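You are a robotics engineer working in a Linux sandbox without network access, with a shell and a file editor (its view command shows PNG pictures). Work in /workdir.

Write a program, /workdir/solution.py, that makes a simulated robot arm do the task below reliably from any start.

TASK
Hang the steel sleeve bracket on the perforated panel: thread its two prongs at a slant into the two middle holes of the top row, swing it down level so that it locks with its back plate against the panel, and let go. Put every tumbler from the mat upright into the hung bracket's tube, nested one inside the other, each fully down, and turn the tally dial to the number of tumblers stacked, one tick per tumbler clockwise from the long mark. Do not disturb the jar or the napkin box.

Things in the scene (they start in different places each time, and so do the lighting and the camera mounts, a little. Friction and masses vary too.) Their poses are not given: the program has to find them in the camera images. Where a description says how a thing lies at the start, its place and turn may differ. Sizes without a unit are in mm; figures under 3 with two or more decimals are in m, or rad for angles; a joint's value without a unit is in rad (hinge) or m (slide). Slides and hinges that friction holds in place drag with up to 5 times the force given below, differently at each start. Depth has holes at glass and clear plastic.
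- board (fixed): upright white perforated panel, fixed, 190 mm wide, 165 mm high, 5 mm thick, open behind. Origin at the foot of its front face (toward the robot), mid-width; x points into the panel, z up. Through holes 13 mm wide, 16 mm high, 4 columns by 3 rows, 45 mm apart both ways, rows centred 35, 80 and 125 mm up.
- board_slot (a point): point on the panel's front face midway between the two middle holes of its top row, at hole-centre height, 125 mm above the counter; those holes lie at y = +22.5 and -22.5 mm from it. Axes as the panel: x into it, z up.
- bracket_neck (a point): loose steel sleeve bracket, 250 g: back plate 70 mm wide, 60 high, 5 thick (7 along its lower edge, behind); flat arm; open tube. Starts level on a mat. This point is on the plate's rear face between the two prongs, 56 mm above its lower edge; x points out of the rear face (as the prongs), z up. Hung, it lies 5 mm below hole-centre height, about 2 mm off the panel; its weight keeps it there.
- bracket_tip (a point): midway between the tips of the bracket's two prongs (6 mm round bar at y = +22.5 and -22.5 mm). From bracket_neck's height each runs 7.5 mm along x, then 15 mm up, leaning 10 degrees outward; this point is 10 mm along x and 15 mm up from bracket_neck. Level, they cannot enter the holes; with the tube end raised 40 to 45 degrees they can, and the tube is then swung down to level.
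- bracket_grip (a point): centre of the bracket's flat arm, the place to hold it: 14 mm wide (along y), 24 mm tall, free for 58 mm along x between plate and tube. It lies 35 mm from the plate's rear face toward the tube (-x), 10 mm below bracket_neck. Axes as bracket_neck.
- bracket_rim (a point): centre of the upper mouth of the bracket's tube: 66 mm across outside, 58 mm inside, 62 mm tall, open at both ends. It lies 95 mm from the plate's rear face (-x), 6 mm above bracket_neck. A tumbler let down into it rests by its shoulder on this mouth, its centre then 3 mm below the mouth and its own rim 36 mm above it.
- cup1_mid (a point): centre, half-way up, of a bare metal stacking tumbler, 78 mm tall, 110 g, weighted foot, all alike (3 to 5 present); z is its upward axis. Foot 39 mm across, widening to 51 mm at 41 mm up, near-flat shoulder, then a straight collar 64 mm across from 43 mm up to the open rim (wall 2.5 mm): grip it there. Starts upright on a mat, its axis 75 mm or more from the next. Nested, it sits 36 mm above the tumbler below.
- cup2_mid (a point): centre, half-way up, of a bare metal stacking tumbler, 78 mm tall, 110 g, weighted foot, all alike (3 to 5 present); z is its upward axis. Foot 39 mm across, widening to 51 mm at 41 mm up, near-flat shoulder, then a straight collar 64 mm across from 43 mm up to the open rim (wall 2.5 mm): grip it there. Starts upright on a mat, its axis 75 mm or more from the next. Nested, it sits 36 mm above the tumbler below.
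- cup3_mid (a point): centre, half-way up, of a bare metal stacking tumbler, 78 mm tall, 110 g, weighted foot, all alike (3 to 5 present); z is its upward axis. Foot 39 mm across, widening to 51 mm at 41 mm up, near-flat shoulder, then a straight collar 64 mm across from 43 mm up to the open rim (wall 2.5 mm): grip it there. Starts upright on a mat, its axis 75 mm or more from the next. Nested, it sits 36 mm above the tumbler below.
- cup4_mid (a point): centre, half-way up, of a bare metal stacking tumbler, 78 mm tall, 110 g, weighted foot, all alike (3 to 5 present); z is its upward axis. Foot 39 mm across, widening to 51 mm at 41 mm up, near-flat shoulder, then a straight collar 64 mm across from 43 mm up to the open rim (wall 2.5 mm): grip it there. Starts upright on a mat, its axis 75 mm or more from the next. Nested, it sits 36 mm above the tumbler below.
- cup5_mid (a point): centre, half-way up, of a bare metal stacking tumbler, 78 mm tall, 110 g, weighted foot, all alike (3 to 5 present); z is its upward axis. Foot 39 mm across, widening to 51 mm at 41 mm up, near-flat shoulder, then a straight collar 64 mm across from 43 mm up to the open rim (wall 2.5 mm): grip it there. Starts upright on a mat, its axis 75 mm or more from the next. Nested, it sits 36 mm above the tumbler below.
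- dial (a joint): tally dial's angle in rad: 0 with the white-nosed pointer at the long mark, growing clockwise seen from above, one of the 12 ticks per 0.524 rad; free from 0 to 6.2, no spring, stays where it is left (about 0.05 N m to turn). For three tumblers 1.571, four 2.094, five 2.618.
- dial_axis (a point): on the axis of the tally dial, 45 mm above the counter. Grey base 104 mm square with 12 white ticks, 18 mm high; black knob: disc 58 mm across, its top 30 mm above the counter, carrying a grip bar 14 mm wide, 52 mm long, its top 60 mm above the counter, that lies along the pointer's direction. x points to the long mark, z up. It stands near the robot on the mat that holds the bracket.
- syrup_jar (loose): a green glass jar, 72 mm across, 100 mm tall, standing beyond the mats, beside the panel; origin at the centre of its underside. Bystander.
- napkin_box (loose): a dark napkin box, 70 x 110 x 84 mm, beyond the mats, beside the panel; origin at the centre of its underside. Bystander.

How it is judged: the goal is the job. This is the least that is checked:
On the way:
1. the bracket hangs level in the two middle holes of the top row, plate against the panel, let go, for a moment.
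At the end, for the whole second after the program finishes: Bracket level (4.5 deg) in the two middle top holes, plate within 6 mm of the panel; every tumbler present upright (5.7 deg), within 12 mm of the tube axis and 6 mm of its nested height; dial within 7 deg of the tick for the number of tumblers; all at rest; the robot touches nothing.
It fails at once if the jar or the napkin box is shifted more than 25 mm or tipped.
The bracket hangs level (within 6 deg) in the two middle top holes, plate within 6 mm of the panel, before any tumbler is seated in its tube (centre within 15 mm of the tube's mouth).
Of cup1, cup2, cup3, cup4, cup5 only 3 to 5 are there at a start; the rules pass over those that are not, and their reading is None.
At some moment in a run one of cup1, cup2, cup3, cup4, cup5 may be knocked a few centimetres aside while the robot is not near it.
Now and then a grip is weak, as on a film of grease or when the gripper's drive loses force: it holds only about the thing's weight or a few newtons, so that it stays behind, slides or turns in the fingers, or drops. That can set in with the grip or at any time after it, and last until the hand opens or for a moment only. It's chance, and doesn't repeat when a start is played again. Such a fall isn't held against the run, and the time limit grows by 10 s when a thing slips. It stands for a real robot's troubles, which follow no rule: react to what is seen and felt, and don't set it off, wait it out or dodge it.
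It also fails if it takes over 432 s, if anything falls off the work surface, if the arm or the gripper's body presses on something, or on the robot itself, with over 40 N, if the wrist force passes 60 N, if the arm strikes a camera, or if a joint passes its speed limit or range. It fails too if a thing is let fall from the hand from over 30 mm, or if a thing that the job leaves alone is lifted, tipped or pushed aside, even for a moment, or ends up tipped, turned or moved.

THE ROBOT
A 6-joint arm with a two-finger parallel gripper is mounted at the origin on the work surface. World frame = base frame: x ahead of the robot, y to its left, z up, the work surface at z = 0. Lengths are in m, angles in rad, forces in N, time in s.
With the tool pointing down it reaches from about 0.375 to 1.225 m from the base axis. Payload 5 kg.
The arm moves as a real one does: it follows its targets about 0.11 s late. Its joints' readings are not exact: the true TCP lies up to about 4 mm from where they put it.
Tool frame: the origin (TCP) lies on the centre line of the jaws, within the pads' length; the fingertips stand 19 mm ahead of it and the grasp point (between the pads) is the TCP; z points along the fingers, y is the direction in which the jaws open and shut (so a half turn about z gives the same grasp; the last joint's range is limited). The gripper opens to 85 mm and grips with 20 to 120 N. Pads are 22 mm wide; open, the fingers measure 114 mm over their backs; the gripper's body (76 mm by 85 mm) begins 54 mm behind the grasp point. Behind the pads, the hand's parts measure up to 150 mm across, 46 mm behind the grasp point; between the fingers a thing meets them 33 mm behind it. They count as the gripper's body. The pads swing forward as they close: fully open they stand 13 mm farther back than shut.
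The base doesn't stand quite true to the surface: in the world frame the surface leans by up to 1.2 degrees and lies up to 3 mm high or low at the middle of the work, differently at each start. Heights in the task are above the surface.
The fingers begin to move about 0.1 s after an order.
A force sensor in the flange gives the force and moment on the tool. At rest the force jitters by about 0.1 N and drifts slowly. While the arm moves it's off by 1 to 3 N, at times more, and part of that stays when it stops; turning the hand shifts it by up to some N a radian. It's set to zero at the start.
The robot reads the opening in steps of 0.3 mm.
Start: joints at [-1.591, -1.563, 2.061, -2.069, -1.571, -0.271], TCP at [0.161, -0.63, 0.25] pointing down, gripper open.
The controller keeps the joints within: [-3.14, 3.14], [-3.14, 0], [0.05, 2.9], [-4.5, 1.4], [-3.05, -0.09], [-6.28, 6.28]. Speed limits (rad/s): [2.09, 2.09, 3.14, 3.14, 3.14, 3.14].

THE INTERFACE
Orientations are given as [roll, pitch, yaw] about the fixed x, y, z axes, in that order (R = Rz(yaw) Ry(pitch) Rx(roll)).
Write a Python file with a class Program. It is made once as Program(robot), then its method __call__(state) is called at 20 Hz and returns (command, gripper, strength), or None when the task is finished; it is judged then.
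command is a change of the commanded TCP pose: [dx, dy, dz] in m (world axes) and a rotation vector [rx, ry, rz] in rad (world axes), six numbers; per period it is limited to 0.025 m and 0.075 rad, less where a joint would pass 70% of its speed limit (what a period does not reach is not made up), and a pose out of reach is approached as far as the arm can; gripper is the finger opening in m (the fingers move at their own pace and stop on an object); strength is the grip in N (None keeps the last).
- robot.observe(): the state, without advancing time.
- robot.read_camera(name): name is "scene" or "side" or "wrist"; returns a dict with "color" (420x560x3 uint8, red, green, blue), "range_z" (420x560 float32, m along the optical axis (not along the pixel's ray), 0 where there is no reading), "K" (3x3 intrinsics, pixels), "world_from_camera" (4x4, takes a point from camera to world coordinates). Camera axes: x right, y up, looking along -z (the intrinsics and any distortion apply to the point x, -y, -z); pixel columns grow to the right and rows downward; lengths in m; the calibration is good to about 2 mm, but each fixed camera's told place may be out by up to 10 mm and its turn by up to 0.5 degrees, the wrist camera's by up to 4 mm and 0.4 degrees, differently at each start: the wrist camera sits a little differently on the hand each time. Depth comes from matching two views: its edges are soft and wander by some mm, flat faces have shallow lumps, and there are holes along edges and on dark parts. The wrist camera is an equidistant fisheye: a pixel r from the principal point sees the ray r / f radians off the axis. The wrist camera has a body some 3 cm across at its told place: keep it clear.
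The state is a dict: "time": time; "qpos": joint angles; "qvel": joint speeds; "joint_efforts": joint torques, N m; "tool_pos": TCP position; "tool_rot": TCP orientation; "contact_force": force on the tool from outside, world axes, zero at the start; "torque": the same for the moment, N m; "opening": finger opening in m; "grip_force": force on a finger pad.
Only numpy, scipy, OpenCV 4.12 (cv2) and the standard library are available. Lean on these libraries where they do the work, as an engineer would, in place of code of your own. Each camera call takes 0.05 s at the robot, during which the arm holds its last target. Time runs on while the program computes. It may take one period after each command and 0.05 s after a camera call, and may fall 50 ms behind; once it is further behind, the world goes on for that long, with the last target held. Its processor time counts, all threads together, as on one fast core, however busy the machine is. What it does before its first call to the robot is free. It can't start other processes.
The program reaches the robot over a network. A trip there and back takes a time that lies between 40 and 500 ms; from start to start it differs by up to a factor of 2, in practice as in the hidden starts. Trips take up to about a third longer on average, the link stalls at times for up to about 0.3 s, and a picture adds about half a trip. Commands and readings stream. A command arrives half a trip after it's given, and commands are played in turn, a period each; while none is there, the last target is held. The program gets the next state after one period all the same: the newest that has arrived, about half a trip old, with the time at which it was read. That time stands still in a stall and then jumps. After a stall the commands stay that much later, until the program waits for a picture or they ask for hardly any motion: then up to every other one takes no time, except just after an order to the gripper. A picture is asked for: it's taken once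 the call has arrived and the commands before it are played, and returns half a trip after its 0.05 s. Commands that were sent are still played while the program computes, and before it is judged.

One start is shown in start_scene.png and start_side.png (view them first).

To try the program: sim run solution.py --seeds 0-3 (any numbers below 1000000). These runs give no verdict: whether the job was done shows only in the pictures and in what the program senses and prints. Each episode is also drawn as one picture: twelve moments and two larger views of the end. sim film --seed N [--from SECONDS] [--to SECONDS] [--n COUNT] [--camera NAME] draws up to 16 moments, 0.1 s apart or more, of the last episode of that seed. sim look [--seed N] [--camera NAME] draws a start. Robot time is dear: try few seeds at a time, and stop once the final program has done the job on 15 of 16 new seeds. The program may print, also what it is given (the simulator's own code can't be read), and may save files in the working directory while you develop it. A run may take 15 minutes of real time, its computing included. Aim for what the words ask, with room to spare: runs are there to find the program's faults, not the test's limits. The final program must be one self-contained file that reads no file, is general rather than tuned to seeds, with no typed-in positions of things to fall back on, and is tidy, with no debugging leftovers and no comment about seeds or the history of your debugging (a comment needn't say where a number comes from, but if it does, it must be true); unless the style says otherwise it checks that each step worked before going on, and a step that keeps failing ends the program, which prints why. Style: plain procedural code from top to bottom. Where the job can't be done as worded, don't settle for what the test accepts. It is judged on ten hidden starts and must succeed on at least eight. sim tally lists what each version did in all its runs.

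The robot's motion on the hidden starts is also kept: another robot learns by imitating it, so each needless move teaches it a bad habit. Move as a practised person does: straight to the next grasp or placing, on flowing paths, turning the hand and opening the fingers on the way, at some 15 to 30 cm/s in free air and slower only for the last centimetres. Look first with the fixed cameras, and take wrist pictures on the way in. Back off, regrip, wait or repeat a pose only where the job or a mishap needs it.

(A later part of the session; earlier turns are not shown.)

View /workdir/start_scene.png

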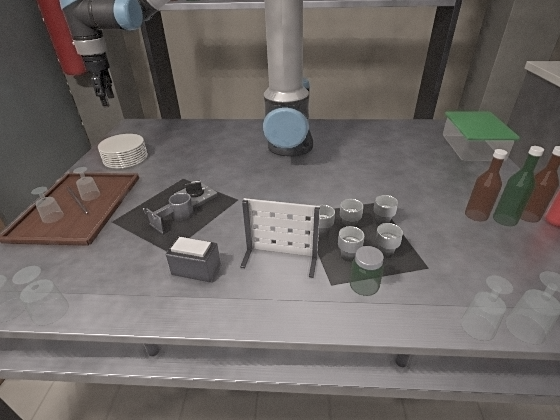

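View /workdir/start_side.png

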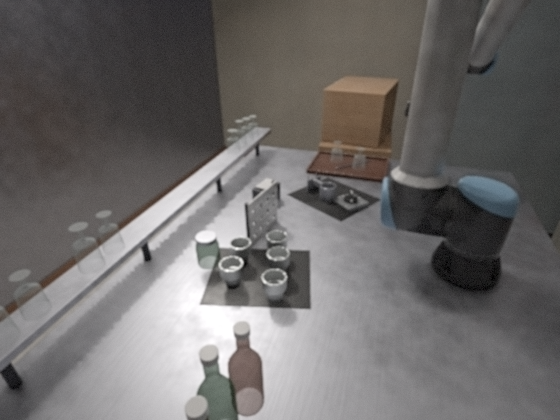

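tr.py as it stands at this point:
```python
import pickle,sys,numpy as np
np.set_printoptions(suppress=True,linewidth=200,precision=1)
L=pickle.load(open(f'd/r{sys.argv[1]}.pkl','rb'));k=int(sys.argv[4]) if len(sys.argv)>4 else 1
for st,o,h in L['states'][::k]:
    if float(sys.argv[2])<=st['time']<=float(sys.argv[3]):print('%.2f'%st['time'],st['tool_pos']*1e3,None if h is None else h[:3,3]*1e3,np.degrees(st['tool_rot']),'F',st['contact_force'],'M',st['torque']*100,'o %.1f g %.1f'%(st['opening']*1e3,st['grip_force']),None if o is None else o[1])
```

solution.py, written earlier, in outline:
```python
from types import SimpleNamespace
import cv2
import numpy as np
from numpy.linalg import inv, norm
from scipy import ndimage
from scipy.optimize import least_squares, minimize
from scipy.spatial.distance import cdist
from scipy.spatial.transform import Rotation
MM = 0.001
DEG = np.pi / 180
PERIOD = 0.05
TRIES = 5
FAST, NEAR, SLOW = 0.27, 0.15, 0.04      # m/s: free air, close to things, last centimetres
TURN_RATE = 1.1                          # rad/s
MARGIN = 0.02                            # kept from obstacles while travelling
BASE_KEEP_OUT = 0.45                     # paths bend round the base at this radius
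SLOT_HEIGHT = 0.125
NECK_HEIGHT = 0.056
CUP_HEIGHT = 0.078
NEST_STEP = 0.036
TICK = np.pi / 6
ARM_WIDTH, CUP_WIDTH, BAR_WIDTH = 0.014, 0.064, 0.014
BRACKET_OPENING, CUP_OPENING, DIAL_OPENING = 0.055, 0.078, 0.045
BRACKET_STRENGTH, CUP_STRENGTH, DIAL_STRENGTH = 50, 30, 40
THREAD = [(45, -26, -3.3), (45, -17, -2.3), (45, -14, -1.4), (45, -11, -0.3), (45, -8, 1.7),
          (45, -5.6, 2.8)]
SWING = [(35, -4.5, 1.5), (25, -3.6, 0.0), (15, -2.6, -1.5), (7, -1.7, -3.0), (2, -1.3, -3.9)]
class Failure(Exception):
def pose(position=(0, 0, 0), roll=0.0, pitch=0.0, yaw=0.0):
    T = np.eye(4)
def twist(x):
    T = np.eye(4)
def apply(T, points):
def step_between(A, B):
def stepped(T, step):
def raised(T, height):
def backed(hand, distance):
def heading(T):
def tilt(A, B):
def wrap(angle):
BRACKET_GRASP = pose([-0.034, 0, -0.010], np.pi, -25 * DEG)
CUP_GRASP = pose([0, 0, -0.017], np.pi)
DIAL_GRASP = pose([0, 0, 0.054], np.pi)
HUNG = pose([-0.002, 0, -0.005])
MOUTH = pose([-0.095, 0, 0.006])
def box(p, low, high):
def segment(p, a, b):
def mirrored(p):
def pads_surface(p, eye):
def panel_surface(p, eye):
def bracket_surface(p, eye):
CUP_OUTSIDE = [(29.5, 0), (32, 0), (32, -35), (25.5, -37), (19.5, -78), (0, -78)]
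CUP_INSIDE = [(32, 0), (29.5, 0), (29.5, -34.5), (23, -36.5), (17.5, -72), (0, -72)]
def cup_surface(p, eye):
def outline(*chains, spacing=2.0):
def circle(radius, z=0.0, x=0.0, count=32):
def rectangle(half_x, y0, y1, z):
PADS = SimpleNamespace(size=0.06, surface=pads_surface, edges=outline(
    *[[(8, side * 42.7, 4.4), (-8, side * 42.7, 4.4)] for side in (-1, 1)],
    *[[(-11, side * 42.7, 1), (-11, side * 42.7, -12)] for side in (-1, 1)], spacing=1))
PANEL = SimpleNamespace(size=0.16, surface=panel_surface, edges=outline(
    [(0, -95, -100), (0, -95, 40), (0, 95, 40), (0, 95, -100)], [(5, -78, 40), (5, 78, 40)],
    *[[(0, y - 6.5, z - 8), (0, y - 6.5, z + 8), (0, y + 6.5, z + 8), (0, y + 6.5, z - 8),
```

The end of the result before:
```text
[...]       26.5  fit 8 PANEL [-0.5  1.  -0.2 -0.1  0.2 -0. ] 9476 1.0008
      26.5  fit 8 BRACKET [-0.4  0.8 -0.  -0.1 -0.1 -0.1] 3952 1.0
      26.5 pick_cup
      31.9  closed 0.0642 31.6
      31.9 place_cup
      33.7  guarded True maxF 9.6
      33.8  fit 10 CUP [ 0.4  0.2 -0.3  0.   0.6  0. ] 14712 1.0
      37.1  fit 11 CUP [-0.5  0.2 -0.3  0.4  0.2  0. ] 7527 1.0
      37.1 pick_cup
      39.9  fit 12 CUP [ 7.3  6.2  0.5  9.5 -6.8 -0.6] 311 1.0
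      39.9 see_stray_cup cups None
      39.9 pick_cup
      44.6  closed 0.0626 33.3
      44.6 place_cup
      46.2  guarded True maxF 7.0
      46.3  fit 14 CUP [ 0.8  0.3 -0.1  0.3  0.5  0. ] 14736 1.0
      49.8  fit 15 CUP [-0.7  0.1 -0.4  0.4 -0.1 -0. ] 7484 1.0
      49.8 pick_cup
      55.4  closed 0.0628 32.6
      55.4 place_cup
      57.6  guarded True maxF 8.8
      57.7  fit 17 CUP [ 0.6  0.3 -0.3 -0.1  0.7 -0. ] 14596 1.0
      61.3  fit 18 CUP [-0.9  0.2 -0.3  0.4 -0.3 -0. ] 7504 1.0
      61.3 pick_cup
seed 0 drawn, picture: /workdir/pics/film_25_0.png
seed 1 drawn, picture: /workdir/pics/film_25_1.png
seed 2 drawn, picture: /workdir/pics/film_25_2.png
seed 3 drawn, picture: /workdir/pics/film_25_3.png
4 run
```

```bash
cd /workdir; cat > sh.py <<'E'
import pickle,sys,numpy as np,cv2
import solution as S
ims=[]
for a in sys.argv[1:]:
    s,i=a.split(':');L=pickle.load(open(f'd/r{s}.pkl','rb'));i=int(i)%len(L['shots']);n,t,x=L['shots'][i]
    im=cv2.resize(((x['color'][...,::-1]/255.)**0.8*255).astype(np.uint8),None,fx=1.2,fy=1.2)
    for k,m,cam,T,sup in L['fits']:
        if k==i and m!='PADS':
            v=S.SimpleNamespace(camera=cam,K=x['K'])
            for u in S.project(v,S.apply(T,getattr(S,m).edges[:,:3]))[0]:cv2.circle(im,(int((u[0]+.5)*1.2),int((u[1]+.5)*1.2)),0,(0,0,255))
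    cv2.putText(im,f'{a} t={t:.1f}',(5,20),0,.6,(0,255,255),2);ims.append(im)
while len(ims)%3:ims.append(ims[0]*0)
cv2.imwrite('a.png',np.vstack([np.hstack(ims[i:i+3]) for i in range(0,len(ims),3)]))
E
ls d/r*; python3 sh.py 0:4 0:5 1:5 1:11 1:14 1:15 0:20 0:21 2:-2; python3 tr.py 1 12 16 3; python3 tr.py 0 65.5 71 3; sim film --seed 3 --from 61 --to 64 --n 9 --camera wrist
```

View /workdir/a.png

View /workdir/pics/film_25_3.png

```text
d/r0.pkl
d/r1.pkl
d/r2.pkl
12.97 [615.4 -66.6 134.8] [615.8 -66.7 135. ] [179.9 -24.   -4. ] F [-0.5  9.1  0.1] M [  5.1 104.9  14. ] o 13.3 g 50.2 0.0
13.17 [615.4 -66.6 134.8] [618.7 -66.7 135.2] [179.9 -24.   -4. ] F [-0.5  9.4  0.3] M [  4.5 104.2  14.3] o 13.3 g 50.2 0.0
13.32 [615.4 -66.6 134.8] [624.9 -66.7 135.7] [179.9 -24.   -4. ] F [-0.6  9.   0.4] M [  4.6 104.6  13.8] o 13.3 g 50.2 0.0
13.47 [615.4 -66.6 134.8] [632.  -66.6 136.1] [179.9 -24.   -4. ] F [-0.2  8.9  0.4] M [  4.8 104.8  14.2] o 13.3 g 50.2 0.0
13.61 [615.5 -66.6 134.8] [639.  -66.6 136.6] [179.9 -23.7  -4. ] F [-0.5  8.7  1.2] M [ 4.6 94.9 13.7] o 13.9 g 9.3 0.0
13.76 [617.  -66.8 135.2] [641.4 -66.6 136.8] [179.9 -22.1  -3.9] F [0.5 8.6 2.5] M [ 3.  67.7 14.1] o 0.0 g 0.0 0.035
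13.93 [618.6 -66.5 134.5] [641.4 -66.6 136.8] [180.  -19.2  -3.9] F [-1.4  8.9  1.7] M [ 5.5 84.  14.2] o 0.0 g 0.0 0.035
14.06 [623.7 -66.9 134.9] [641.8 -66.6 139.2] [-180.   -13.3   -3.9] F [0.8 7.8 1.7] M [ 0.9 47.6 13.9] o 0.0 g 0.0 0.078
14.25 [632.2 -66.8 135.6] [644.3 -66.8 152.3] [-179.8   -2.2   -3.8] F [1.6 7.3 2.6] M [ 3.   8.9 13.3] o 0.0 g 0.0 0.078
14.38 [638.1 -66.7 136.1] [648.3 -67.2 173.6] [-179.8    5.6   -3.7] F [2.2 8.2 0.3] M [  5.9 -19.6  12.8] o 0.0 g 0.0 0.078
14.53 [641.7 -66.8 136.8] [652.4 -67.5 195.7] [-179.7   10.2   -3.5] F [ 3.2  8.3 -1.5] M [  3.2 -41.7  13.3] o 10.9 g 0.0 0.078
14.68 [641.5 -66.6 136.8] [656.5 -67.9 217.8] [-179.7   10.6   -3.5] F [ 3.1  8.3 -1.3] M [  4.1 -37.4  14.2] o 33.2 g 0.0 0.078
14.82 [641.6 -66.5 138.7] [660.  -68.2 236.6] [-179.7   10.7   -3.5] F [ 3.3  7.7 -1.7] M [  3.7 -35.9  13.8] o 52.0 g 0.0 0.078
14.95 [643.1 -66.7 147. ] [661.5 -68.3 244.3] [-179.7   10.7   -3.5] F [ 2.6  7.4 -3. ] M [  3.6 -36.2  14.1] o 69.9 g 0.0 0.078
15.10 [646.8 -67.  165.8] [661.6 -68.3 244.9] [-179.7   10.7   -3.5] F [ 2.8  6.7 -1.3] M [  3.2 -36.4  13. ] o 78.1 g 0.0 0.078
65.57 [285.8 379.1 139.6] [301.3 375.2 104.8] [-179.    -0.    22.5] F [-12.8 -10.2   2. ] M [-37.2  45.5  13.8] o 44.9 g 0.0 0.045
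65.78 [290.7 377.8 130.8] [301.8 375.4  86.1] [-179.    -0.3   35.5] F [-11.4 -12.2   1.1] M [-47.5  42.2  16.2] o 44.9 g 0.0 0.045
65.95 [294. 377. 125.] [301.7 375.7  70.2] [-179.1   -0.4   44.3] F [-12.3 -13.5  -0. ] M [-51.9  38.8  18.2] o 44.9 g 0.0 0.045
66.10 [296.8 376.3 120.3] [301.7 375.8  62.8] [-179.1   -0.6   51.4] F [-11.1 -14.4   0.4] M [-54.8  41.1  17.8] o 44.9 g 0.0 0.045
66.26 [300.1 375.6 111.9] [301.7 375.8  61.1] [-179.2   -0.7   59.9] F [-11.9 -17.8   1.5] M [-60.6  36.5  19.7] o 44.9 g 0.0 0.045
66.40 [301.7 375.4  98.1] [301.7 375.8  61.1] [-179.3   -0.8   64.1] F [-10.7 -15.4  -0.3] M [-62.9  34.9  19.4] o 44.9 g 0.0 0.0
66.56 [301.9 375.6  79.1] [301.7 375.8  61.1] [-179.3   -0.8   65.1] F [-10.3 -17.5  -0.3] M [-62.9  34.7  19.5] o 44.9 g 0.0 0.0
66.71 [301.6 375.7  66.8] [301.7 375.8  61.1] [-179.2   -0.8   65.2] F [ -9.9 -17.8   1. ] M [-63.4  35.1  19.5] o 44.9 g 0.0 0.0
66.81 [301.6 375.7  63. ] [301.7 375.8  61.1] [-179.2   -0.8   65.2] F [ -9.7 -16.6  -0.3] M [-63.1  35.8  20.2] o 44.9 g 0.0 0.0
67.00 [301.6 375.8  61.1] [301.7 375.8  61.1] [-179.2   -0.8   65.2] F [ -9.7 -16.9   0.2] M [-62.5  35.2  19.2] o 37.8 g 0.0 0.0
67.10 [301.7 375.8  61.1] [301.7 375.8  61.1] [-179.2   -0.8   65.2] F [ -9.8 -17.2   0.2] M [-62.4  35.3  19.4] o 22.8 g 0.0 0.0
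67.30 [302.4 375.6  61.3] [301.7 375.8  61.1] [-179.3   -0.8   65.2] F [ -1.1 -25.7   0.5] M [-302.3 -203.2   27.2] o 13.3 g 43.7 0.0
67.45 [302.4 375.6  61.3] [301.7 375.8  61.1] [-179.3   -0.8   65.2] F [ -1.2 -25.6   0.7] M [-300.9 -202.7   28. ] o 13.3 g 43.7 0.0
67.58 [302.4 375.6  61.3] [301.7 375.8  61.1] [-179.3   -0.8   65.2] F [ -1.2 -25.7   0.7] M [-300.8 -201.9   27. ] o 13.3 g 43.7 0.0
67.70 [302.4 375.6  61.3] [301.7 375.8  61.1] [-179.3   -0.8   65.2] F [ -1.  -25.7   0.4] M [-300.5 -201.9   27.7] o 13.3 g 43.7 0.0
67.83 [302.4 375.6  61.3] [301.7 375.8  61.1] [-179.3   -0.8   65.3] F [ -1.4 -25.8   0.8] M [-306.4 -196.9    9.7] o 13.3 g 43.7 0.0
68.05 [302.4 375.6  61.3] [301.7 375.8  61.1] [-179.4   -0.8   70.1] F [ -1.9 -26.4   0.9] M [-310.3 -171.8    1.7] o 13.3 g 43.9 0.0
68.18 [302.3 375.6  61.3] [301.7 375.8  61.1] [-179.5   -0.9   77.2] F [ -2.1 -28.3   3.7] M [-320.8 -147.     2.2] o 13.3 g 44.0 0.0
68.34 [302.3 375.6  61.3] [301.7 375.8  61.1] [-179.7   -1.    86.7] F [ -2.1 -29.1   3.6] M [-337.  -113.7    2.6] o 13.3 g 44.3 0.0
68.47 [302.2 375.6  61.3] [301.7 375.8  61.1] [-179.8   -1.    94. ] F [ -1.1 -29.5   6.5] M [-353.4  -89.3    3.7] o 13.3 g 44.5 0.0
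68.60 [302.2 375.6  61.3] [301.7 375.8  61.1] [-179.9   -1.   101.3] F [ -0.2 -31.8   6.8] M [-374.7  -61.3    3.3] o 13.3 g 44.7 0.0
68.78 [302.2 375.5  61.3] [301.7 375.8  61.1] [179.9  -1.  112.2] F [  1.1 -32.3  10.3] M [-412.1  -22.7    3.4] o 13.3 g 45.0 0.0
68.90 [302.1 375.5  61.3] [301.7 375.8  61.1] [179.8  -1.  120.1] F [ -0.2 -33.1  10.9] M [-444.5    1.8    3.2] o 13.3 g 45.2 0.0
69.05 [302.1 375.5  61.3] [301.7 375.8  61.1] [179.6  -0.9 129.5] F [  1.4 -33.8  13.5] M [-485.5   24.5    2.3] o 13.3 g 45.5 0.0
69.22 [302.1 375.4  61.3] [301.7 375.8  61.1] [179.5  -0.8 140. ] F [  2.7 -35.3  15.6] M [-531.4   42.2    2.7] o 13.3 g 45.8 0.0
69.40 [302.1 375.4  61.2] [301.7 375.8  61.1] [179.3  -0.7 151.6] F [  3.4 -35.6  17. ] M [-577.4   52.4   -1.4] o 13.3 g 46.0 0.0
69.53 [302.1 375.3  61.2] [301.7 375.8  61.1] [179.2  -0.6 159.8] F [  4.1 -35.6  18. ] M [-611.8   52.8   -0.6] o 13.3 g 46.1 0.0
69.67 [302.1 375.3  61.2] [301.7 375.8  61.1] [179.1  -0.5 167.5] F [  6.9 -35.5  19.4] M [-640.4   47.5   -2.4] o 13.3 g 46.3 0.0
69.82 [302.1 375.2  61.2] [301.7 375.8  61.1] [179.1  -0.3 176.3] F [  7.2 -34.8  19. ] M [-669.    36.8   -4.1] o 13.3 g 46.3 0.0
69.95 [302.1 375.2  61.2] [301.7 375.8  61.1] [ 179.1   -0.2 -175.3] F [  8.5 -33.3  19.8] M [-692.    24.6   -6.7] o 13.3 g 46.4 0.0
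70.15 [302.2 375.1  61.2] [301.7 375.8  61.1] [ 179.     0.  -162.7] F [ 10.6 -31.9  15.8] M [-689.2  -43.6   -9.4] o 13.3 g 46.1 0.0
70.30 [302.2 375.1  61.2] [301.7 375.8  61.1] [ 179.1    0.2 -153.3] F [ 10.3 -31.3  17.1] M [-704.7  -60.4  -10.9] o 13.3 g 46.2 0.0
70.42 [302.2 375.1  61.2] [301.7 375.8  61.1] [ 179.1    0.3 -145.4] F [ 11.7 -28.7  14.2] M [-673.6 -112.5  -13.2] o 13.3 g 45.8 0.045
70.57 [302.3 375.1  61.2] [301.7 375.8  61.2] [ 179.2    0.4 -137.2] F [ 12.6 -27.9  13.7] M [-687.7 -126.5  -14.2] o 13.3 g 45.8 0.078
70.74 [302.3 375.1  61.2] [301.7 375.8  66.5] [ 179.2    0.5 -131.4] F [ 11.4 -26.9  13.6] M [-685.6 -141.2  -14.7] o 13.3 g 45.7 0.078
70.86 [302.3 375.1  61.2] [301.8 375.4  83.7] [ 179.2    0.5 -130.5] F [ 13.2 -18.9   3.2] M [-410.7 -178.7   -3.5] o 13.9 g 18.2 0.078
picture: /workdir/pics/part_1_3.png
```

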